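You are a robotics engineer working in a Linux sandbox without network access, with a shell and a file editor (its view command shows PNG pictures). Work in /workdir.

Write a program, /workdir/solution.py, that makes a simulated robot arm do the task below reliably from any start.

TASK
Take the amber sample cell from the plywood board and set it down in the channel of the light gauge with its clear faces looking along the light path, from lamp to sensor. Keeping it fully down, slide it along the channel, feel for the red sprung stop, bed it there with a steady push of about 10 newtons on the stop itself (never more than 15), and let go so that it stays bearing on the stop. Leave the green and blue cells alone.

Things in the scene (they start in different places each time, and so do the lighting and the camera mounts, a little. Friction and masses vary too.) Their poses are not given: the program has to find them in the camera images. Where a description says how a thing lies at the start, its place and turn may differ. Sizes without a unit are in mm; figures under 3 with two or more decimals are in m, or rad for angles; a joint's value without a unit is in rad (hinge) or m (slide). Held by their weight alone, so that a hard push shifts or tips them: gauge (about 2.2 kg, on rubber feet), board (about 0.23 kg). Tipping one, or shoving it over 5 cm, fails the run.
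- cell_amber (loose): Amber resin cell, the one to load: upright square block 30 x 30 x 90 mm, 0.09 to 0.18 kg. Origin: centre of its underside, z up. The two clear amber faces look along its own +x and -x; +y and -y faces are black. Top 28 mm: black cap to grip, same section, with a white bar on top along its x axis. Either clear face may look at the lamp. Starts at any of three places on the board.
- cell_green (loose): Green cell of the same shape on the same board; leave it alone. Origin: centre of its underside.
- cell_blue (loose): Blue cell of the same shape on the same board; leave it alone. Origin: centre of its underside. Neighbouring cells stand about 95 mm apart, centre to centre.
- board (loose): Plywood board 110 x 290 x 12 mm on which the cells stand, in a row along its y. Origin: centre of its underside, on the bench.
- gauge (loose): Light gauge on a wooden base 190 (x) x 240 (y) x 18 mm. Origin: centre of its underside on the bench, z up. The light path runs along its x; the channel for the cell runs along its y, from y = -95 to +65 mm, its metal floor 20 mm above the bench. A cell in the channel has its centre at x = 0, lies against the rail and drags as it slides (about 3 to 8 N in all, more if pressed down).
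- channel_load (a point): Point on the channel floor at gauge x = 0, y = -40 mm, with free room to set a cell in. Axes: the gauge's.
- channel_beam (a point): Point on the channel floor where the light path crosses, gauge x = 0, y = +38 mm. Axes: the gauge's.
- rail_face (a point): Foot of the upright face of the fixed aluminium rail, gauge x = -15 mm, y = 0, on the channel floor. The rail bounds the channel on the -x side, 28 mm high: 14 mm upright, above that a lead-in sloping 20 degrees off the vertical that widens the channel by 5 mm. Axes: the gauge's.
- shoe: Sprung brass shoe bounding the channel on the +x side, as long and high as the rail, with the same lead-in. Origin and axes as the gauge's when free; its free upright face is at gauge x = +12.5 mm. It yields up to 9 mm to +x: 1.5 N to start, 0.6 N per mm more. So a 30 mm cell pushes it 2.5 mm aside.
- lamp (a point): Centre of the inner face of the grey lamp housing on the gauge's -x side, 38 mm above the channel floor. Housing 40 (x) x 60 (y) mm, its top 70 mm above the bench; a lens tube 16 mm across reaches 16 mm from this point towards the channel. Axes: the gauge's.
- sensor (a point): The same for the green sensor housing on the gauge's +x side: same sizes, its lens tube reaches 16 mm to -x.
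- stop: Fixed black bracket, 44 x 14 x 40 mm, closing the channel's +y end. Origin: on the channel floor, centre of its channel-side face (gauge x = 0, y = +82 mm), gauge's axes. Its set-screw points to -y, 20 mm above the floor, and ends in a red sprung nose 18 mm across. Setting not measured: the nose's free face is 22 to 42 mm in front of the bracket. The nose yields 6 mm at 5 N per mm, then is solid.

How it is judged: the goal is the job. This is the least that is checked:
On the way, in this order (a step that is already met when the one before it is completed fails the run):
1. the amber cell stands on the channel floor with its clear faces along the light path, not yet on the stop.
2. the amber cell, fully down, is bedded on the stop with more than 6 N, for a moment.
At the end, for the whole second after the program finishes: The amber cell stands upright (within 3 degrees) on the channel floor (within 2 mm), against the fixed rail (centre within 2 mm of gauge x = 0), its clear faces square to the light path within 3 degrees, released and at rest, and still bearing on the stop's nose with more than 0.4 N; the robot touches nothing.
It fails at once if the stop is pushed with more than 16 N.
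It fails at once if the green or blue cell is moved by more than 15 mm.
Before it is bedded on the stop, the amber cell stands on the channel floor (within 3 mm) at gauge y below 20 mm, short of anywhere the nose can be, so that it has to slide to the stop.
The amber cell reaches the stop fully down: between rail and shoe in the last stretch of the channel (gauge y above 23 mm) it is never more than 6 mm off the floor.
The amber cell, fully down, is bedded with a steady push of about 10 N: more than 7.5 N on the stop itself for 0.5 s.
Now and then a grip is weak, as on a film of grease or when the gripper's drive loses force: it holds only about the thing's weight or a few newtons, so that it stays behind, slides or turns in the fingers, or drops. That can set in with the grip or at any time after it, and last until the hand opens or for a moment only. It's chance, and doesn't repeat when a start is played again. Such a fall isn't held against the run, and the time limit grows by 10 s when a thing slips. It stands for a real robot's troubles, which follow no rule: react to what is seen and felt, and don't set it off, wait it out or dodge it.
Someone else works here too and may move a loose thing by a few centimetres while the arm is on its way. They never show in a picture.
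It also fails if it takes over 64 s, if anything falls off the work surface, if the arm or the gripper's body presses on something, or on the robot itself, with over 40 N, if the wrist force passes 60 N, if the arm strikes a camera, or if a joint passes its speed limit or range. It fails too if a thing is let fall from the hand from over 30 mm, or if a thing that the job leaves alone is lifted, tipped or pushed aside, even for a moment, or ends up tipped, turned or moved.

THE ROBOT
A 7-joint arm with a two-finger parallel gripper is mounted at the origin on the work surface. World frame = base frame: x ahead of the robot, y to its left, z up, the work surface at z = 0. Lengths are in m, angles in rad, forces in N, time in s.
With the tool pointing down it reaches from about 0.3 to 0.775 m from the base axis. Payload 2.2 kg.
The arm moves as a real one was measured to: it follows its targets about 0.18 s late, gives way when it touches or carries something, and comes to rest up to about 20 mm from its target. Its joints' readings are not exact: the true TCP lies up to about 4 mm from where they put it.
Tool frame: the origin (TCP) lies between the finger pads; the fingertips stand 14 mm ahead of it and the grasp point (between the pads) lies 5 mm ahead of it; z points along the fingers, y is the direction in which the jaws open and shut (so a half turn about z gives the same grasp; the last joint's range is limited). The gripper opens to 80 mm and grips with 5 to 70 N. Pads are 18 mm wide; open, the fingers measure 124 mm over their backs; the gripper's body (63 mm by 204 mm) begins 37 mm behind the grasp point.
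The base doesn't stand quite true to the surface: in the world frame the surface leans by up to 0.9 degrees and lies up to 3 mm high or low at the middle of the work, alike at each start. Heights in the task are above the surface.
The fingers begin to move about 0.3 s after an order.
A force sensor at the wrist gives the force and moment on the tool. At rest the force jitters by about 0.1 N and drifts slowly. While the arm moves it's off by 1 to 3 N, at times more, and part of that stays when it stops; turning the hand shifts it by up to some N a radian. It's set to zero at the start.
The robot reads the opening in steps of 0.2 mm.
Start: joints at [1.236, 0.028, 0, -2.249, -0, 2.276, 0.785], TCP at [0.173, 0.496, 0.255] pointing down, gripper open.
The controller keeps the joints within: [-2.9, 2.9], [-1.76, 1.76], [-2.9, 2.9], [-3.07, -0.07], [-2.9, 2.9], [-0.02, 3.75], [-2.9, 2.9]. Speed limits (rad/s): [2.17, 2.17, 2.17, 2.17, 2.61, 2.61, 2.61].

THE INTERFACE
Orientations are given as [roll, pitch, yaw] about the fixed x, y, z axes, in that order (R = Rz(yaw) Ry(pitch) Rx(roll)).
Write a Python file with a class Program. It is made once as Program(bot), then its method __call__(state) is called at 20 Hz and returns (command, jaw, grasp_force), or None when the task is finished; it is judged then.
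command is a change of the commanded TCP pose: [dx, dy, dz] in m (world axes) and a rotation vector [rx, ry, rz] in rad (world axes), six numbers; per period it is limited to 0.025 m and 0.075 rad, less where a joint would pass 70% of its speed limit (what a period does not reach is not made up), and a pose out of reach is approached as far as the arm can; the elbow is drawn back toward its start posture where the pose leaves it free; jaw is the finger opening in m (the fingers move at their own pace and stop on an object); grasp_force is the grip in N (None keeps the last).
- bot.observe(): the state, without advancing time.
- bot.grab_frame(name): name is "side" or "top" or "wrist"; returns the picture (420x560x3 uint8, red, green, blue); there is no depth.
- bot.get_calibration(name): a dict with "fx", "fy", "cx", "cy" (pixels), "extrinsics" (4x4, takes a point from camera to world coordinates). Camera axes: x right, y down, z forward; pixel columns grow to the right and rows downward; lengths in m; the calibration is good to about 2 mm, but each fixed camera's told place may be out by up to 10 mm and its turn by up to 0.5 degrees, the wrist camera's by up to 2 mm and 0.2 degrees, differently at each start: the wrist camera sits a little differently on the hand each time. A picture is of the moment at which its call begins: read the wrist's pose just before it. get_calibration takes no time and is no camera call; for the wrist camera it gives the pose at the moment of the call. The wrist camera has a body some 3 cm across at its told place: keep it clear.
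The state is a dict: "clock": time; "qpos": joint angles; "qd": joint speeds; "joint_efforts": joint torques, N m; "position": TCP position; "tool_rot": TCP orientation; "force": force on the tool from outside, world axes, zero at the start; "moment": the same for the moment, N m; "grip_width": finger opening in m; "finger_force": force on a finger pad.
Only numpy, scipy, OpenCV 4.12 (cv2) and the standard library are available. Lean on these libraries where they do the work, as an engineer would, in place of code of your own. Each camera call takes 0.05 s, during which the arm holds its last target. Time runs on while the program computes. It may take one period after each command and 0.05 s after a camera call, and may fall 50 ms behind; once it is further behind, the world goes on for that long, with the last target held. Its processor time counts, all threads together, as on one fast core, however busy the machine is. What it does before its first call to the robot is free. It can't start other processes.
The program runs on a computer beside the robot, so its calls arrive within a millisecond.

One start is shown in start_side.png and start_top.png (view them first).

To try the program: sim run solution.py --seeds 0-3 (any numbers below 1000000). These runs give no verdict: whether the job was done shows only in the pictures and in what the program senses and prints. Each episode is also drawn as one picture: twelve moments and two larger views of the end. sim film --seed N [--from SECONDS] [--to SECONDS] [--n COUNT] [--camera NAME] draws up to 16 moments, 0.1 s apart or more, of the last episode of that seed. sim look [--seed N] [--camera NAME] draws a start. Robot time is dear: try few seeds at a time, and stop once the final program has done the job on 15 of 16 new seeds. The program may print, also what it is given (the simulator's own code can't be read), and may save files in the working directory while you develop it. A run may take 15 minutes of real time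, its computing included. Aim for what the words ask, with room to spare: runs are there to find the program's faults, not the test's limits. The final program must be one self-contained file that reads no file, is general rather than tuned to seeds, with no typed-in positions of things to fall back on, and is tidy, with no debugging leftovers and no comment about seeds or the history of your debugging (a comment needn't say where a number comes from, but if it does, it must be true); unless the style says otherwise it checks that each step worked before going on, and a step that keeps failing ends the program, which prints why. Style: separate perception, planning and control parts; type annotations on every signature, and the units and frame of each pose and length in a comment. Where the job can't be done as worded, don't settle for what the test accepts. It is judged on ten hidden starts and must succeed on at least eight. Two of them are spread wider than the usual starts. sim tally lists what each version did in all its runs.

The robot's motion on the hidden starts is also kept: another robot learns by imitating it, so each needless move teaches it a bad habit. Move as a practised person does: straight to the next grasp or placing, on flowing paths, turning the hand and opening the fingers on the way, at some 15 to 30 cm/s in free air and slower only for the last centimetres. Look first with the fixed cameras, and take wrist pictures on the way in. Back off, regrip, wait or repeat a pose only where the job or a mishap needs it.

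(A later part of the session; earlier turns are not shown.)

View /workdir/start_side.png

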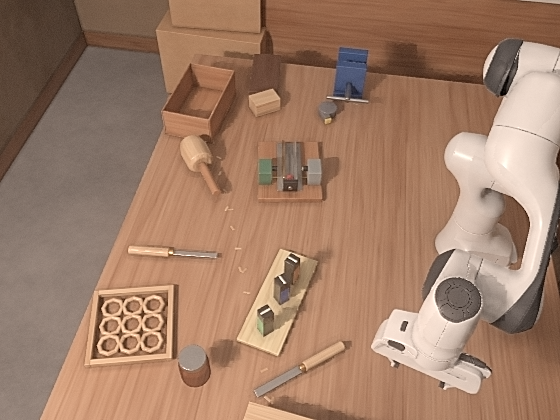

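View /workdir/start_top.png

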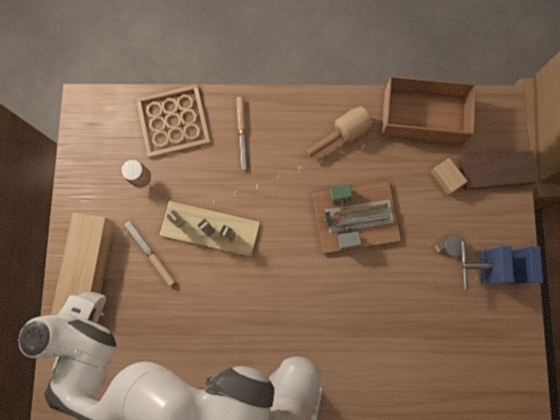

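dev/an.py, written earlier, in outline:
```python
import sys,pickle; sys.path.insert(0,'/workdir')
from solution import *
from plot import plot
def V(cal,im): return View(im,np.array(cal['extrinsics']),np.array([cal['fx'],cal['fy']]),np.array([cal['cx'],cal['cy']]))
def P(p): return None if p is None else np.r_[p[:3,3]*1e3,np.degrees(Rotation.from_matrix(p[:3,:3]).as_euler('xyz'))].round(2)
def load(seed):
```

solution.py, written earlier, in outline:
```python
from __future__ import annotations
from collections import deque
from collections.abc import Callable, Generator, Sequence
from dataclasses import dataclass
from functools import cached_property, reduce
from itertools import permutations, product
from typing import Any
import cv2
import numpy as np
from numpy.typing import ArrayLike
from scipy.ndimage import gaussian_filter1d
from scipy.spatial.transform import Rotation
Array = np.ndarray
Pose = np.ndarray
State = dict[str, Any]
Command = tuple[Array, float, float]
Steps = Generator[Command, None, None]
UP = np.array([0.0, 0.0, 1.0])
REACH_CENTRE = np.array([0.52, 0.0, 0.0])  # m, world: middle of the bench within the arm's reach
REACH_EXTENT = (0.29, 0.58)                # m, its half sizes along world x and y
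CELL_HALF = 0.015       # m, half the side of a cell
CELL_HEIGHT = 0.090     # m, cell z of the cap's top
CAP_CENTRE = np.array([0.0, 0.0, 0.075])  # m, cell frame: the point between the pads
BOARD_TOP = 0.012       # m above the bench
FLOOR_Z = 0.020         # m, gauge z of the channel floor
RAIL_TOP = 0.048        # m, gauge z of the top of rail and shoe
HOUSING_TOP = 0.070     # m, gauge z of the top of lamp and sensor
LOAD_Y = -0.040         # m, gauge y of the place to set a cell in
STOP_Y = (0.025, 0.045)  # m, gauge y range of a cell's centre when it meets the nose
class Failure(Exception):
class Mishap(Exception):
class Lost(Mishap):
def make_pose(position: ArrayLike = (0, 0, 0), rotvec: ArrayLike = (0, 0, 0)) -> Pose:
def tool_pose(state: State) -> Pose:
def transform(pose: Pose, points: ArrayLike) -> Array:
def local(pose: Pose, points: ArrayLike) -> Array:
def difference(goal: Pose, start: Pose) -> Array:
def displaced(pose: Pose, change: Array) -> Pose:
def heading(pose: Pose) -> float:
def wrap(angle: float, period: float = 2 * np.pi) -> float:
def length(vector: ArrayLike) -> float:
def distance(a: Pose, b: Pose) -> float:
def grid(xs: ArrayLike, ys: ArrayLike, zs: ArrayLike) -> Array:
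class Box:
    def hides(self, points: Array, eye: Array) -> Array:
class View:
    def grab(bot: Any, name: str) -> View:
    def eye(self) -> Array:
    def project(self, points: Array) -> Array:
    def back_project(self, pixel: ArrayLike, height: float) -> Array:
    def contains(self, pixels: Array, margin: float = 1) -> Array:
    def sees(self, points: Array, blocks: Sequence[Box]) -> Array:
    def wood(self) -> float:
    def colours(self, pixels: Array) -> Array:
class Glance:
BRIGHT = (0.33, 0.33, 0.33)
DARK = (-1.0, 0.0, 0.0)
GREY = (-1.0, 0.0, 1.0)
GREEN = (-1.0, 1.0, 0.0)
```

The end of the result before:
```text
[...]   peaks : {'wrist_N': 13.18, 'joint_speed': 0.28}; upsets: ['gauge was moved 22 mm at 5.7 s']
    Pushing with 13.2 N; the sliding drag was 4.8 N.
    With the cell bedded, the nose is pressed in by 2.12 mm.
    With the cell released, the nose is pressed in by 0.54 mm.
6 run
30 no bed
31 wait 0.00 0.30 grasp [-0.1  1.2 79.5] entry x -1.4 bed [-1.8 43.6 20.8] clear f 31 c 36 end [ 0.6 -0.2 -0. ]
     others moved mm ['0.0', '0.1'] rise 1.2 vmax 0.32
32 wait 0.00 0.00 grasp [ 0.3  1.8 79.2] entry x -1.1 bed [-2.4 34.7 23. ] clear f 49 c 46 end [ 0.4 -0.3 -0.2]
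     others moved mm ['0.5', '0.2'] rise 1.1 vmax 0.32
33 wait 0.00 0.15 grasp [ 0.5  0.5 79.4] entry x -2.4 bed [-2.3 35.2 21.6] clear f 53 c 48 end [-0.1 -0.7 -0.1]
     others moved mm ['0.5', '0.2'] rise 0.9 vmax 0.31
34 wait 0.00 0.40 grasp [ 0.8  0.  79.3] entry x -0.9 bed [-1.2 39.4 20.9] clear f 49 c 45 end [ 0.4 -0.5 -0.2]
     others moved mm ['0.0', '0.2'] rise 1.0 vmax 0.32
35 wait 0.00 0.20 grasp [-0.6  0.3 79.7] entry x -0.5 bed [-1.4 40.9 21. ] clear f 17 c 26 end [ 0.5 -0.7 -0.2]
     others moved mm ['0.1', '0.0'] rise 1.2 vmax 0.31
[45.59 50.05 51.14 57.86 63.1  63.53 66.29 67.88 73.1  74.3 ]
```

```bash
cd /workdir; python3 - <<'E'
import sys; sys.path.insert(0,'dev')
from an import *
import solution as S
L,p=load(30); sheet(p[:8]+p[-6:-2]); top,side=V(*p[0][1:3]),V(*p[1][1:3])
for v in(top,side):
    c=find_caps(v,REACH_CENTRE+UP*.012,REACH_EXTENT,8); print([ (P(x)[[0,1,5]],window_colour(v,x,[])) for x in c])
print([P(x) for x in find_cells(top,side)]); last=None
for l in L:
    if last is not l['cell']: print(l['st']['clock'],P(l['cell']),P(tool_pose(l['st'])),l['jaw'])
    last=l['cell']
E
```

View /workdir/pics/w.png

```text
[(array([ 352., -550.,   90.]), array([0., 0., 0.])), (array([620., 202.,  50.]), array([1., 0., 0.])), (array([594., 408.,   0.]), array([0., 0., 0.])), (array([600., 310.,  70.]), array([0., 0., 0.])), (array([ 368., -490.,    0.]), array([0.44, 0.  , 0.  ])), (array([ 350., -522.,   90.]), array([0., 0., 0.])), (array([ 330., -490.,    0.]), array([0.27, 0.  , 0.  ])), (array([ 396., -490.,    0.]), array([0., 0., 0.]))]
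[(array([614., 404., 170.]), array([0., 0., 0.])), (array([620., 308.,  70.]), array([0., 1., 0.])), (array([ 348., -460.,   10.]), array([0.78, 0.  , 0.  ])), (array([642., 200.,  50.]), array([0.8, 0. , 0. ])), (array([ 406., -460.,    0.]), array([0., 0., 0.])), (array([724., 352., 110.]), array([1., 0., 0.])), (array([ 372., -502.,   90.]), array([0.85, 0.  , 0.  ])), (array([ 594., -176.,   80.]), array([1., 0., 0.]))]
[array([ 358., -475.,   12.,    0.,    0.,   10.]), array([610., 309.,  12.,   0.,   0.,  70.]), array([604., 406.,  12.,   0.,   0., 170.])]
0.0 [ 358. -475.   12.    0.    0.   10.] [ 172.32  495.34  252.07 -180.      0.29   70.82] 0.056
0.15 [ 358. -475.   12.    0.    0.   10.] [ 172.33  495.34  252.07 -180.      0.29   70.82] 0.056
0.2 [ 358. -475.   12.    0.    0.   10.] [ 172.32  495.32  252.04 -180.      0.29   70.82] 0.056
0.25 [ 358. -475.   12.    0.    0.   10.] [172.48 495.   251.65 180.     0.29  70.79] 0.056
0.3 [ 358. -475.   12.    0.    0.   10.] [173.14 493.23 250.36 180.     0.26  70.66] 0.056
0.35 [ 358. -475.   12.    0.    0.   10.] [174.35 489.27 248.43 179.99   0.27  70.39] 0.056
0.4 [ 358. -475.   12.    0.    0.   10.] [176.02 483.33 246.34 179.99   0.31  69.99] 0.056
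0.45 [ 358. -475.   12.    0.    0.   10.] [ 178.03  475.68  244.49 -180.      0.39   69.48] 0.056
0.5 [ 358. -475.   12.    0.    0.   10.] [ 180.27  466.49  243.07 -179.98    0.47   68.87] 0.056
0.55 [ 358. -475.   12.    0.    0.   10.] [ 182.63  455.85  242.09 -179.94    0.56   68.16] 0.056
0.6 [ 358. -475.   12.    0.    0.   10.] [ 185.08  443.85  241.5  -179.9     0.63   67.37] 0.056
0.65 [ 358. -475.   12.    0.    0.   10.] [ 187.76  430.69  241.24 -179.92    0.69   66.57] 0.056
0.7 [ 358. -475.   12.    0.    0.   10.] [ 190.56  416.79  241.19 -179.98    0.72   65.76] 0.056
0.75 [ 358. -475.   12.    0.    0.   10.] [193.33 402.54 241.26 179.95   0.74  64.92] 0.056
0.8 [ 358. -475.   12.    0.    0.   10.] [195.98 388.18 241.3  179.9    0.74  64.06] 0.056
0.85 [ 358. -475.   12.    0.    0.   10.] [198.49 373.88 241.23 179.86   0.75  63.18] 0.056
0.9 [ 358. -475.   12.    0.    0.   10.] [200.86 359.71 241.01 179.83   0.76  62.3 ] 0.056
0.95 [ 358. -475.   12.    0.    0.   10.] [203.11 345.75 240.6  179.81   0.76  61.47] 0.056
1.0 [ 358. -475.   12.    0.    0.   10.] [205.35 332.02 240.03 179.83   0.74  60.69] 0.056
1.05 [ 358. -475.   12.    0.    0.   10.] [207.64 318.49 239.28 179.85   0.69  59.92] 0.056
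1.1 [ 358. -475.   12.    0.    0.   10.] [210.01 305.12 238.41 179.88   0.61  59.15] 0.056
1.15 [ 358. -475.   12.    0.    0.   10.] [212.47 291.9  237.43 179.9    0.51  58.38] 0.056
1.2 [ 358. -475.   12.    0.    0.   10.] [214.99 278.81 236.4  179.92   0.39  57.61] 0.056
1.25 [ 358. -475.   12.    0.    0.   10.] [217.38 265.55 235.35 179.92   0.37  56.84] 0.056
1.3 [ 358. -475.   12.    0.    0.   10.] [219.65 252.17 234.38 179.93   0.42  56.07] 0.056
1.35 [ 358. -475.   12.    0.    0.   10.] [221.91 238.78 233.52 179.94   0.5   55.29] 0.056
1.4 [ 358. -475.   12.    0.    0.   10.] [224.16 225.42 232.77 179.95   0.57  54.52] 0.056
1.45 [ 358. -475.   12.    0.    0.   10.] [226.43 212.07 232.09 179.96   0.63  53.73] 0.056
1.5 [ 358. -475.   12.    0.    0.   10.] [228.7  198.75 231.44 179.98   0.66  52.95] 0.056
1.55 [ 358. -475.   12.    0.    0.   10.] [ 230.96  185.44  230.79 -180.      0.68   52.17] 0.056
1.6 [ 358. -475.   12.    0.    0.   10.] [ 233.21  172.14  230.12 -179.98    0.67   51.38] 0.056
1.65 [ 358. -475.   12.    0.    0.   10.] [ 235.48  158.84  229.42 -179.97    0.65   50.6 ] 0.056
1.7 [ 358. -475.   12.    0.    0.   10.] [237.88 145.37 228.68 179.96   0.64  49.82] 0.056
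1.75 [ 358. -475.   12.    0.    0.   10.] [240.74 131.24 227.9  179.65   0.71  49.03] 0.056
1.8 [ 358. -475.   12.    0.    0.   10.] [243.63 117.3  227.19 179.27   0.82  48.55] 0.056
1.85 [ 358. -475.   12.    0.    0.   10.] [246.3  104.01 226.56 179.03   0.93  48.34] 0.056
1.9 [ 358. -475.   12.    0.    0.   10.] [248.88  90.82 225.98 178.91   1.01  47.84] 0.056
1.95 [ 358. -475.   12.    0.    0.   10.] [251.04  78.44 225.54 178.91   1.02  46.98] 0.056
2.0 [ 358. -475.   12.    0.    0.   10.] [252.75  67.25 225.3  179.05   0.92  45.99] 0.056
2.05 [ 358. -475.   12.    0.    0.   10.] [254.36  56.6  225.21 179.25   0.73  44.95] 0.056
2.1 [ 358. -475.   12.    0.    0.   10.] [256.18  45.77 225.13 179.37   0.47  43.59] 0.056
2.15 [ 358. -475.   12.    0.    0.   10.] [258.12  34.78 224.8  179.43   0.17  42.16] 0.056
2.2 [ 358. -475.   12.    0.    0.   10.] [260.19  23.51 224.13 179.52  -0.11  41.19] 0.056
2.25 [ 358. -475.   12.    0.    0.   10.] [262.61  11.71 223.32 179.65  -0.39  40.46] 0.056
2.3 [ 358. -475.   12.    0.    0.   10.] [265.2   -0.68 222.57 179.79  -0.62  39.79] 0.056
2.35 [ 358. -475.   12.    0.    0.   10.] [267.85 -13.21 222.21 179.93  -0.9   39.1 ] 0.056
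2.4 [ 358. -475.   12.    0.    0.   10.] [ 270.55  -25.86  222.03 -179.97   -1.2    38.36] 0.056
2.45 [ 358. -475.   12.    0.    0.   10.] [ 273.25  -38.73  221.62 -179.89   -1.4    37.56] 0.056
2.5 [ 358. -475.   12.    0.    0.   10.] [ 275.88  -51.83  220.86 -179.8    -1.44   36.71] 0.056
2.55 [ 358. -475.   12.    0.    0.   10.] [ 278.48  -65.08  219.88 -179.69   -1.37   35.82] 0.056
2.6 [ 358. -475.   12.    0.    0.   10.] [ 281.37  -78.3   218.89 -179.59   -1.33   34.91] 0.056
2.65 [ 358. -475.   12.    0.    0.   10.] [ 284.63  -91.44  217.94 -179.51   -1.39   33.98] 0.056
2.7 [ 358. -475.   12.    0.    0.   10.] [ 288.01 -104.61  216.98 -179.44   -1.51   33.03] 0.056
2.75 [ 358. -475.   12.    0.    0.   10.] [ 291.32 -117.87  216.01 -179.36   -1.66   32.09] 0.056
2.8 [ 358. -475.   12.    0.    0.   10.] [ 294.5  -131.24  215.04 -179.29   -1.83   31.15] 0.056
2.85 [ 358. -475.   12.    0.    0.   10.] [ 297.59 -145.01  214.01 -179.34   -1.97   30.26] 0.056
2.9 [ 358. -475.   12.    0.    0.   10.] [ 300.54 -159.21  212.88 -179.55   -2.06   29.42] 0.056
2.95 [ 358. -475.   12.    0.    0.   10.] [ 303.24 -173.63  211.6  -179.82   -2.1    28.61] 0.056
3.0 [ 358. -475.   12.    0.    0.   10.] [ 305.43 -187.41  210.2  -179.79   -2.16   27.68] 0.056
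3.05 [ 358. -475.   12.    0.    0.   10.] [ 307.14 -201.07  208.91 -179.56   -2.23   26.69] 0.056
3.1 [ 358. -475.   12.    0.    0.   10.] [ 308.78 -214.75  207.69 -179.3    -2.31   25.74] 0.056
3.15 [ 358. -475.   12.    0.    0.   10.] [ 310.81 -228.29  206.42 -179.07   -2.38   24.85] 0.056
3.2 [ 358. -475.   12.    0.    0.   10.] [ 313.3  -241.66  204.99 -178.89   -2.42   23.99] 0.056
3.25 [ 358. -475.   12.    0.    0.   10.] [ 316.13 -254.89  203.35 -178.77   -2.44   23.15] 0.056
3.3 [ 358. -475.   12.    0.    0.   10.] [ 319.08 -268.07  201.47 -178.68   -2.4    22.31] 0.056
3.35 [ 358. -475.   12.    0.    0.   10.] [ 321.98 -281.29  199.39 -178.63   -2.31   21.48] 0.056
3.4 [ 358. -475.   12.    0.    0.   10.] [ 324.74 -294.71  197.16 -178.63   -2.14   20.66] 0.056
3.45 [ 358. -475.   12.    0.    0.   10.] [ 327.28 -308.54  195.03 -178.8    -1.8    19.87] 0.056
3.5 [ 358. -475.   12.    0.    0.   10.] [ 329.72 -322.64  193.46 -179.17   -1.29   19.11] 0.056
3.6 [ 358. -475.   12.    0.    0.   10.] [ 335.29 -351.    193.49  179.58   -0.19   17.59] 0.056
3.65 [ 358. -475.   12.    0.    0.   10.] [ 338.57 -362.84  195.14  178.92   -0.03   16.95] 0.056
3.7 [ 358. -475.   12.    0.    0.   10.] [ 341.55 -373.58  197.09  178.37   -0.05   16.32] 0.056
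3.75 [ 358. -475.   12.    0.    0.   10.] [ 343.28 -385.89  199.31  177.93    0.15   15.53] 0.056
3.8 [ 358. -475.   12.    0.    0.   10.] [ 344.85 -400.01  202.58  177.63    0.38   14.56] 0.056
3.9 [ 358. -475.   12.    0.    0.   10.] [ 348.84 -429.8   209.55  177.39    0.39   12.74] 0.056
3.95 [ 358. -475.   12.    0.    0.   10.] [ 350.27 -441.95  210.75  177.54    0.21   12.06] 0.056
4.0 [ 358. -475.   12.    0.    0.   10.] [ 351.03 -452.07  209.6   177.75    0.03   11.51] 0.056
4.05 [ 358. -475.   12.    0.    0.   10.] [ 351.69 -461.64  205.7   177.77   -0.14   10.83] 0.056
4.1 [ 358. -475.   12.    0.    0.   10.] [ 352.15 -468.91  198.49  177.87   -0.27   10.39] 0.056
4.2 [ 358. -475.   12.    0.    0.   10.] [ 352.04 -473.53  177.21  178.9    -0.23   10.12] 0.056
4.25 [ 358. -475.   12.    0.    0.   10.] [ 352.27 -472.55  166.54  179.63   -0.26   10.11] 0.056
4.3 [ 358. -475.   12.    0.    0.   10.] [ 352.6  -471.04  157.31 -179.75   -0.27   10.14] 0.056
4.35 [ 358. -475.   12.    0.    0.   10.] [ 352.86 -469.81  149.17 -179.37   -0.19   10.18] 0.056
4.4 [ 358. -475.   12.    0.    0.   10.] [ 353.18 -468.68  142.12 -179.09   -0.1    10.19] 0.056
4.5 [ 358. -475.   12.    0.    0.   10.] [ 353.74 -466.85  132.37 -178.71   -0.13   10.19] 0.056
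4.55 [ 358. -475.   12.    0.    0.   10.] [ 353.78 -466.58  129.51 -178.62   -0.16   10.18] 0.056
4.6 [ 358. -475.   12.    0.    0.   10.] [ 353.69 -466.92  127.52 -178.66   -0.1    10.18] 0.056
4.65 [ 358. -475.   12.    0.    0.   10.] [ 353.7  -467.73  125.73 -178.86    0.06   10.17] 0.056
4.7 [ 358. -475.   12.    0.    0.   10.] [ 353.93 -467.94  124.39 -178.93    0.14   10.15] 0.056
4.8 [ 358. -475.   12.    0.    0.   10.] [ 354.04 -468.12  123.63 -179.      0.18   10.14] 0.056
4.85 [ 358. -475.   12.    0.    0.   10.] [ 354.05 -468.48  123.81 -179.07    0.2    10.13] 0.056
4.9 [ 358. -475.   12.    0.    0.   10.] [ 354.04 -469.01  124.04 -179.18    0.23   10.12] 0.056
4.95 [ 358. -475.   12.    0.    0.   10.] [ 354.08 -469.63  124.36 -179.35    0.3    10.14] 0.056
5.0 [ 358. -475.   12.    0.    0.   10.] [ 354.26 -470.15  124.72 -179.55    0.38   10.19] 0.056
5.1 [ 358. -475.   12.    0.    0.   10.] [ 354.99 -470.68  125.54 -179.91    0.49   10.23] 0.056
5.15 [ 358. -475.   12.    0.    0.   10.] [ 355.37 -470.83  125.92  179.98    0.51   10.22] 0.056
5.2 [ 358. -475.   12.    0.    0.   10.] [ 355.68 -471.08  126.3   179.88    0.52   10.19] 0.056
5.25 [ 358. -475.   12.    0.    0.   10.] [ 356.03 -471.53  126.7   179.78    0.51   10.16] 0.056
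5.3 [ 358. -475.   12.    0.    0.   10.] [ 356.45 -472.1   127.06  179.68    0.48   10.13] 0.056
5.4 [ 358. -475.   12.    0.    0.   10.] [ 357.42 -473.14  127.39  179.53    0.38   10.13] 0.056
5.45 [ 358. -475.   12.    0.    0.   10.] [ 357.87 -473.48  127.33  179.5     0.31   10.12] 0.056
5.5 [ 358. -475.   12.    0.    0.   10.] [ 358.25 -473.77  127.18  179.49    0.24   10.11] 0.056
5.55 [ 358. -475.   12.    0.    0.   10.] [ 358.62 -474.05  126.98  179.51    0.15   10.1 ] 0.056
5.6 [ 373.65 -507.61    3.     -0.     -0.     87.46] [ 358.93 -474.36  126.74  179.53    0.04   10.08] 0.056
5.7 [ 373.65 -507.61    3.     -0.     -0.     87.46] [ 359.31 -474.96  126.18  179.59   -0.18   10.05] 0.056
5.75 [ 373.65 -507.61    3.     -0.     -0.     87.46] [ 359.41 -475.51  125.89  179.59   -0.26   10.06] 0.056
5.8 [ 373.65 -507.61    3.     -0.     -0.     87.46] [ 359.63 -478.07  125.77  179.34   -0.12   10.55] 0.056
5.85 [ 373.65 -507.61    3.     -0.     -0.     87.46] [ 360.61 -483.18  126.01  179.1     0.19   12.15] 0.056
5.9 [ 373.65 -507.61    3.     -0.     -0.     87.46] [ 362.77 -489.7   126.36  179.02    0.38   14.04] 0.056
6.0 [ 373.65 -507.61    3.     -0.     -0.     87.46] [ 368.28 -500.82  125.26  179.35    0.27   17.66] 0.056
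6.05 [ 373.65 -507.61    3.     -0.     -0.     87.46] [ 370.52 -504.18  123.54  179.6     0.05   18.94] 0.056
6.1 [ 373.65 -507.61    3.     -0.     -0.     87.46] [ 372.01 -506.4   121.31  179.8    -0.19   20.35] 0.056
6.15 [ 373.65 -507.61    3.     -0.     -0.     87.46] [ 372.78 -507.93  118.9   179.96   -0.39   22.39] 0.056
6.2 [ 373.65 -507.61    3.     -0.     -0.     87.46] [ 373.24 -508.89  116.56 -179.9    -0.57   24.48] 0.056
6.3 [ 373.65 -507.61    3.     -0.     -0.     87.46] [ 374.25 -509.43  112.76 -179.74   -0.82   28.29] 0.056
6.35 [ 373.65 -507.61    3.     -0.     -0.     87.46] [ 374.92 -509.18  111.62 -179.7    -0.91   29.63] 0.056
6.4 [ 373.65 -507.61    3.     -0.     -0.     87.46] [ 375.52 -508.86  111.05 -179.71   -0.91   31.11] 0.056
6.45 [ 373.65 -507.61    3.     -0.     -0.     87.46] [ 376.   -508.43  111.06 -179.74   -0.81   33.18] 0.056
6.5 [ 373.65 -507.61    3.     -0.     -0.     87.46] [ 376.43 -507.96  111.59 -179.77   -0.7    35.28] 0.056
6.6 [ 373.65 -507.61    3.     -0.     -0.     87.46] [ 376.86 -507.6   113.48 -179.84   -0.48   39.04] 0.056
6.65 [ 373.65 -507.61    3.     -0.     -0.     87.46] [ 376.9  -507.65  114.47 -179.87   -0.39   40.34] 0.056
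6.7 [ 373.65 -507.61    3.     -0.     -0.     87.46] [ 376.78 -507.87  115.36 -179.91   -0.27   41.76] 0.056
6.75 [ 373.65 -507.61    3.     -0.     -0.     87.46] [ 376.51 -508.13  116.22 -179.94   -0.12   43.76] 0.056
6.8 [ 373.65 -507.61    3.     -0.     -0.     87.46] [ 376.21 -508.36  117.03 -179.95   -0.01   45.79] 0.056
6.9 [ 373.65 -507.61    3.     -0.     -0.     87.46] [ 375.46 -508.93  118.22 -179.97    0.09   49.43] 0.056
6.95 [ 373.65 -507.61    3.     -0.     -0.     87.46] [ 375.09 -509.21  118.52 -179.99    0.09   50.7 ] 0.056
7.0 [ 373.65 -507.61    3.     -0.     -0.     87.46] [ 374.73 -509.51  118.65  180.      0.12   52.09] 0.056
7.05 [ 373.65 -507.61    3.     -0.     -0.     87.46] [ 374.42 -509.69  118.67  180.      0.16   54.05] 0.056
7.1 [ 373.65 -507.61    3.     -0.     -0.     87.46] [ 374.19 -509.69  118.58 -179.98    0.16   56.07] 0.056
7.2 [ 373.65 -507.61    3.     -0.     -0.     87.46] [ 373.89 -509.59  118.11 -179.97    0.08   59.7 ] 0.056
7.25 [ 373.65 -507.61    3.     -0.     -0.     87.46] [ 373.83 -509.52  117.8  -179.98    0.02   60.97] 0.056
7.3 [ 373.65 -507.61    3.     -0.     -0.     87.46] [ 373.78 -509.49  117.53 -180.      0.     62.36] 0.056
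7.35 [ 373.65 -507.61    3.     -0.     -0.     87.46] [ 373.77 -509.4   117.32 -179.99    0.02   64.33] 0.056
7.4 [ 373.65 -507.61    3.     -0.     -0.     87.46] [ 373.83 -509.16  117.14 -179.98   -0.01   66.36] 0.056
7.5 [ 373.65 -507.61    3.     -0.     -0.     87.46] [ 373.96 -508.74  116.86 -179.97   -0.08   70.  ] 0.056
7.55 [ 373.65 -507.61    3.     -0.     -0.     87.46] [ 374.02 -508.62  116.78 -179.99   -0.12   71.27] 0.056
7.6 [ 373.65 -507.61   12.      0.      0.      0.  ] [ 374.06 -508.59  116.75  180.     -0.1    72.67] 0.056
7.65 [ 373.65 -507.61   12.      0.      0.      0.  ] [ 374.08 -508.55  116.8  -179.99   -0.06   74.65] 0.056
7.7 [ 373.65 -507.61   12.      0.      0.      0.  ] [ 374.13 -508.35  116.99 -179.98   -0.07   76.55] 0.056
7.75 [ 373.65 -507.61   12.      0.      0.      0.  ] [ 374.   -507.61  117.79 -179.96   -0.15   77.62] 0.056
7.8 [ 373.65 -507.61   12.      0.      0.      0.  ] [ 373.99 -506.39  119.64 -179.99   -0.26   78.12] 0.056
7.85 [ 373.65 -507.61   12.      0.      0.      0.  ] [ 374.05 -505.14  122.52  179.94   -0.36   78.39] 0.056
7.9 [ 373.65 -507.61   12.      0.      0.      0.  ] [ 373.91 -504.34  126.32  179.9    -0.37   78.62] 0.056
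7.95 [ 373.65 -507.61   12.      0.      0.      0.  ] [ 373.48 -504.19  130.72  179.89   -0.24   78.81] 0.056
8.0 [ 373.65 -507.61   12.      0.      0.      0.  ] [ 372.9  -504.63  135.26  179.93   -0.04   78.91] 0.056
8.05 [ 373.65 -507.61   12.      0.      0.      0.  ] [ 372.43 -505.32  139.56  179.97    0.14   78.89] 0.056
8.1 [ 373.65 -507.61   12.      0.      0.      0.  ] [ 372.12 -505.84  143.39 -179.99    0.27   78.83] 0.056
8.15 [ 373.65 -507.61   12.      0.      0.      0.  ] [ 372.02 -506.14  146.79 -179.96    0.37   78.84] 0.056
8.2 [ 373.65 -507.61   12.      0.      0.      0.  ] [ 372.15 -506.29  149.89 -179.95    0.44   78.9 ] 0.056
8.25 [ 373.65 -507.61   12.      0.      0.      0.  ] [ 372.45 -506.39  152.73 -179.99    0.51   78.99] 0.056
8.3 [ 373.65 -507.61   12.      0.      0.      0.  ] [ 372.85 -506.46  155.29  179.96    0.58   79.06] 0.056
8.35 [ 373.65 -507.61   12.      0.      0.      0.  ] [ 373.27 -506.48  157.44  179.92    0.65   79.11] 0.056
8.4 [ 373.65 -507.61   12.      0.      0.      0.  ] [ 373.62 -506.49  159.12  179.89    0.71   79.15] 0.056
8.45 [ 373.65 -507.61   12.      0.      0.      0.  ] [ 373.79 -506.56  160.31  179.88    0.76   79.15] 0.056
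8.5 [ 373.65 -507.61   12.      0.      0.      0.  ] [ 373.73 -506.78  160.91  179.89    0.85   79.15] 0.056
8.55 [ 373.65 -507.61   12.      0.      0.      0.  ] [ 373.73 -506.8   160.98  179.89    0.86   79.15] 0.056
8.6 [ 373.65 -507.61   12.      0.      0.      0.  ] [ 373.66 -506.81  160.85  179.9     0.85   79.15] 0.056
8.65 [ 373.65 -507.61   12.      0.      0.      0.  ] [ 373.52 -506.75  160.62  179.92    0.81   79.11] 0.056
8.7 [ 373.65 -507.61   12.      0.      0.      0.  ] [ 373.28 -506.57  160.22  179.94    0.68   79.02] 0.056
8.75 [ 373.65 -507.61   12.      0.      0.      0.  ] [ 372.93 -506.39  159.72  179.96    0.52   78.9 ] 0.056
8.8 [ 373.65 -507.61   12.      0.      0.      0.  ] [ 372.55 -506.3   159.25  179.99    0.4    78.8 ] 0.056
8.9 [ 373.65 -507.61   12.      0.      0.      0.  ] [ 372.2  -506.17  158.68 -179.96    0.29   78.71] 0.056
8.95 [ 373.65 -507.61   12.      0.      0.      0.  ] [ 372.28 -506.02  158.61 -179.96    0.25   78.69] 0.056
9.0 [ 373.65 -507.61   12.      0.      0.      0.  ] [ 372.5  -505.56  158.79  180.      0.08   78.6 ] 0.056
9.05 [ 373.65 -507.61   12.      0.      0.      0.  ] [ 372.88 -504.13  159.88  179.88   -0.25   78.45] 0.056
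9.1 [ 373.65 -507.61   12.      0.      0.      0.  ] [ 372.94 -501.41  162.44  179.71   -0.6    78.36] 0.056
9.15 [ 373.65 -507.61   12.      0.      0.      0.  ] [ 372.27 -497.67  166.54  179.53   -0.9    78.33] 0.056
9.2 [ 373.65 -507.61   12.      0.      0.      0.  ] [ 370.68 -493.12  172.18  179.35   -1.13   78.33] 0.056
9.25 [ 373.65 -507.61   12.      0.      0.      0.  ] [ 368.09 -487.8   179.31  179.16   -1.28   78.33] 0.056
9.3 [ 373.65 -507.61   12.      0.      0.      0.  ] [ 364.43 -481.73  187.83  178.98   -1.39   78.33] 0.056
9.35 [ 373.65 -507.61   12.      0.      0.      0.  ] [ 359.63 -475.08  197.49  178.83   -1.43   78.38] 0.056
9.4 [ 373.65 -507.61   12.      0.      0.      0.  ] [ 353.65 -468.54  207.58  178.79   -1.37   78.57] 0.056
9.45 [ 373.65 -507.61   12.      0.      0.      0.  ] [ 346.87 -462.7   217.24  178.85   -1.2    78.86] 0.056
9.5 [ 373.65 -507.61   12.      0.      0.      0.  ] [ 339.95 -457.82  225.79  178.96   -0.95   79.12] 0.056
9.55 [ 373.65 -507.61   12.      0.      0.      0.  ] [ 333.39 -453.73  232.84  179.12   -0.68   79.28] 0.056
9.6 [ 373.65 -507.61   12.      0.      0.      0.  ] [ 327.49 -450.16  238.35  179.33   -0.44   79.36] 0.056
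9.65 [ 373.65 -507.61   12.      0.      0.      0.  ] [ 322.51 -446.94  242.56  179.56   -0.25   79.39] 0.056
9.7 [ 373.65 -507.61   12.      0.      0.      0.  ] [ 318.5  -443.96  245.75  179.78   -0.11   79.39] 0.056
9.75 [ 373.65 -507.61   12.      0.      0.      0.  ] [ 315.36 -441.22  248.21  179.99   -0.03   79.37] 0.056
9.8 [ 373.65 -507.61   12.      0.      0.      0.  ] [ 312.9  -438.71  250.15 -179.82   -0.     79.34] 0.056
9.85 [ 373.65 -507.61   12.      0.      0.      0.  ] [ 310.9  -436.45  251.71 -179.64   -0.01   79.29] 0.056
9.9 [ 373.65 -507.61   12.      0.      0.      0.  ] [ 309.21 -434.47  252.99 -179.48   -0.03   79.22] 0.056
9.95 [ 373.65 -507.61   12.      0.      0.      0.  ] [ 307.74 -432.77  254.1  -179.34   -0.08   79.15] 0.056
10.0 [ 373.65 -507.61   12.      0.      0.      0.  ] [ 306.57 -431.4   255.1  -179.27   -0.11   79.07] 0.056
10.05 [ 373.65 -507.61   12.      0.      0.      0.  ] [ 305.63 -430.33  256.01 -179.27   -0.14   78.98] 0.056
10.1 [ 373.65 -507.61   12.      0.      0.      0.  ] [ 304.86 -429.51  256.87 -179.32   -0.15   78.9 ] 0.056
10.15 [ 373.65 -507.61   12.      0.      0.      0.  ] [ 304.2  -428.87  257.69 -179.4    -0.16   78.83] 0.056
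10.2 [ 373.65 -507.61   12.      0.      0.      0.  ] [ 303.61 -428.42  258.42 -179.5    -0.15   78.77] 0.056
10.25 [ 373.65 -507.61   12.      0.      0.      0.  ] [ 303.15 -428.47  258.75 -179.61   -0.12   78.68] 0.056
10.3 [ 373.65 -507.61   12.      0.      0.      0.  ] [ 302.91 -428.65  258.8  -179.69   -0.11   78.62] 0.056
10.35 [ 373.65 -507.61   12.      0.      0.      0.  ] [ 302.99 -428.81  258.72 -179.76   -0.1    78.57] 0.056
10.4 [ 373.65 -507.61   12.      0.      0.      0.  ] [ 303.14 -428.9   258.58 -179.83   -0.1    78.54] 0.056
10.45 [ 373.65 -507.61   12.      0.      0.      0.  ] [ 303.28 -428.93  258.45 -179.89   -0.1    78.52] 0.056
10.5 [ 373.65 -507.61   12.      0.      0.      0.  ] [ 303.41 -428.9   258.36 -179.93   -0.11   78.52] 0.056
10.55 [ 373.65 -507.61   12.      0.      0.      0.  ] [ 303.57 -428.8   258.34 -179.96   -0.12   78.53] 0.056
10.65 [ 373.65 -507.61   12.      0.      0.      0.  ] [ 303.97 -428.51  258.52 -179.98   -0.12   78.57] 0.056
10.7 [ 373.65 -507.61   12.      0.      0.      0.  ] [ 304.04 -428.49  258.72 -179.93   -0.07   78.59] 0.056
10.75 [ 373.65 -507.61   12.      0.      0.      0.  ] [ 303.71 -428.91  258.77 -179.85   -0.03   78.58] 0.056
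10.8 [ 373.65 -507.61   12.      0.      0.      0.  ] [ 302.97 -431.54  258.63 -179.7     0.06   78.59] 0.056
10.85 [ 373.65 -507.61   12.      0.      0.      0.  ] [ 302.42 -436.99  258.87 -179.62    0.25   78.56] 0.056
10.9 [ 373.65 -507.61   12.      0.      0.      0.  ] [ 302.27 -444.66  259.77 -179.69    0.54   78.52] 0.056
10.95 [ 373.65 -507.61   12.      0.      0.      0.  ] [ 302.33 -453.96  261.37 -179.86    0.85   78.45] 0.056
11.0 [ 373.65 -507.61   12.      0.      0.      0.  ] [ 301.92 -464.77  263.75  179.98    1.19   78.38] 0.056
11.05 [ 373.65 -507.61   12.      0.      0.      0.  ] [ 301.29 -476.83  266.9   179.83    1.51   78.36] 0.056
11.1 [ 373.65 -507.61   12.      0.      0.      0.  ] [ 300.73 -489.7   270.58  179.65    1.7    78.33] 0.056
11.15 [ 373.65 -507.61   12.      0.      0.      0.  ] [ 300.23 -502.8   274.3   179.49    1.78   78.3 ] 0.056
11.2 [ 373.65 -507.61   12.      0.      0.      0.  ] [ 299.65 -515.46  277.32  179.42    1.82   78.3 ] 0.056
11.25 [ 373.65 -507.61   12.      0.      0.      0.  ] [ 299.11 -526.89  278.93  179.41    1.77   78.31] 0.056
11.3 [ 373.65 -507.61   12.      0.      0.      0.  ] [ 298.68 -536.75  278.91  179.44    1.62   78.33] 0.056
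11.35 [ 373.65 -507.61   12.      0.      0.      0.  ] [ 298.41 -545.06  277.38  179.5     1.36   78.35] 0.056
11.4 [ 373.65 -507.61   12.      0.      0.      0.  ] [ 298.33 -552.    274.73  179.58    1.05   78.38] 0.056
11.45 [ 373.65 -507.61   12.      0.      0.      0.  ] [ 298.43 -557.8   271.44  179.67    0.7    78.41] 0.056
11.5 [ 373.65 -507.61   12.      0.      0.      0.  ] [ 298.72 -562.69  268.    179.76    0.37   78.44] 0.056
11.55 [ 373.65 -507.61   12.      0.      0.      0.  ] [ 299.16 -566.84  264.73  179.84    0.06   78.48] 0.056
11.6 [ 373.65 -507.61   12.      0.      0.      0.  ] [ 299.73 -570.4   261.89  179.92   -0.2    78.53] 0.056
11.65 [ 373.65 -507.61   12.      0.      0.      0.  ] [ 300.41 -573.46  259.57  179.98   -0.41   78.56] 0.056
11.7 [ 373.65 -507.61   12.      0.      0.      0.  ] [ 301.17 -576.09  257.8  -179.97   -0.56   78.57] 0.056
11.75 [ 373.65 -507.61   12.      0.      0.      0.  ] [ 302.03 -578.28  256.56 -179.95   -0.66   78.6 ] 0.056
11.8 [ 373.65 -507.61   12.      0.      0.      0.  ] [ 303.07 -579.99  255.91 -179.97   -0.73   78.63] 0.056
11.85 [ 373.65 -507.61   12.      0.      0.      0.  ] [ 304.2  -581.3   255.81  179.96   -0.78   78.67] 0.056
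11.9 [ 373.65 -507.61   12.      0.      0.      0.  ] [ 305.15 -582.46  256.12  179.91   -0.77   78.71] 0.056
11.95 [ 373.65 -507.61   12.      0.      0.      0.  ] [ 305.84 -583.57  256.7   179.9    -0.7    78.74] 0.056
12.0 [ 373.65 -507.61   12.      0.      0.      0.  ] [ 306.27 -584.61  257.43  179.9    -0.59   78.76] 0.056
12.05 [ 373.65 -507.61   12.      0.      0.      0.  ] [ 306.4  -585.39  258.08  179.86   -0.5    78.75] 0.056
12.1 [ 373.65 -507.61   12.      0.      0.      0.  ] [ 306.27 -585.79  258.38  179.85   -0.43   78.74] 0.056
12.15 [ 373.65 -507.61   12.      0.      0.      0.  ] [ 306.09 -585.99  258.44  179.88   -0.37   78.76] 0.056
12.2 [ 373.65 -507.61   12.      0.      0.      0.  ] [ 305.92 -586.28  258.61  179.92   -0.25   78.81] 0.056
12.25 [ 373.65 -507.61   12.      0.      0.      0.  ] [ 305.8  -586.61  259.    179.96   -0.1    78.89] 0.056
12.3 [ 373.65 -507.61   12.      0.      0.      0.  ] [ 305.74 -586.91  259.52  179.97    0.04   78.96] 0.056
12.35 [ 373.65 -507.61   12.      0.      0.      0.  ] [ 305.65 -587.15  260.03  179.96    0.14   78.99] 0.056
```

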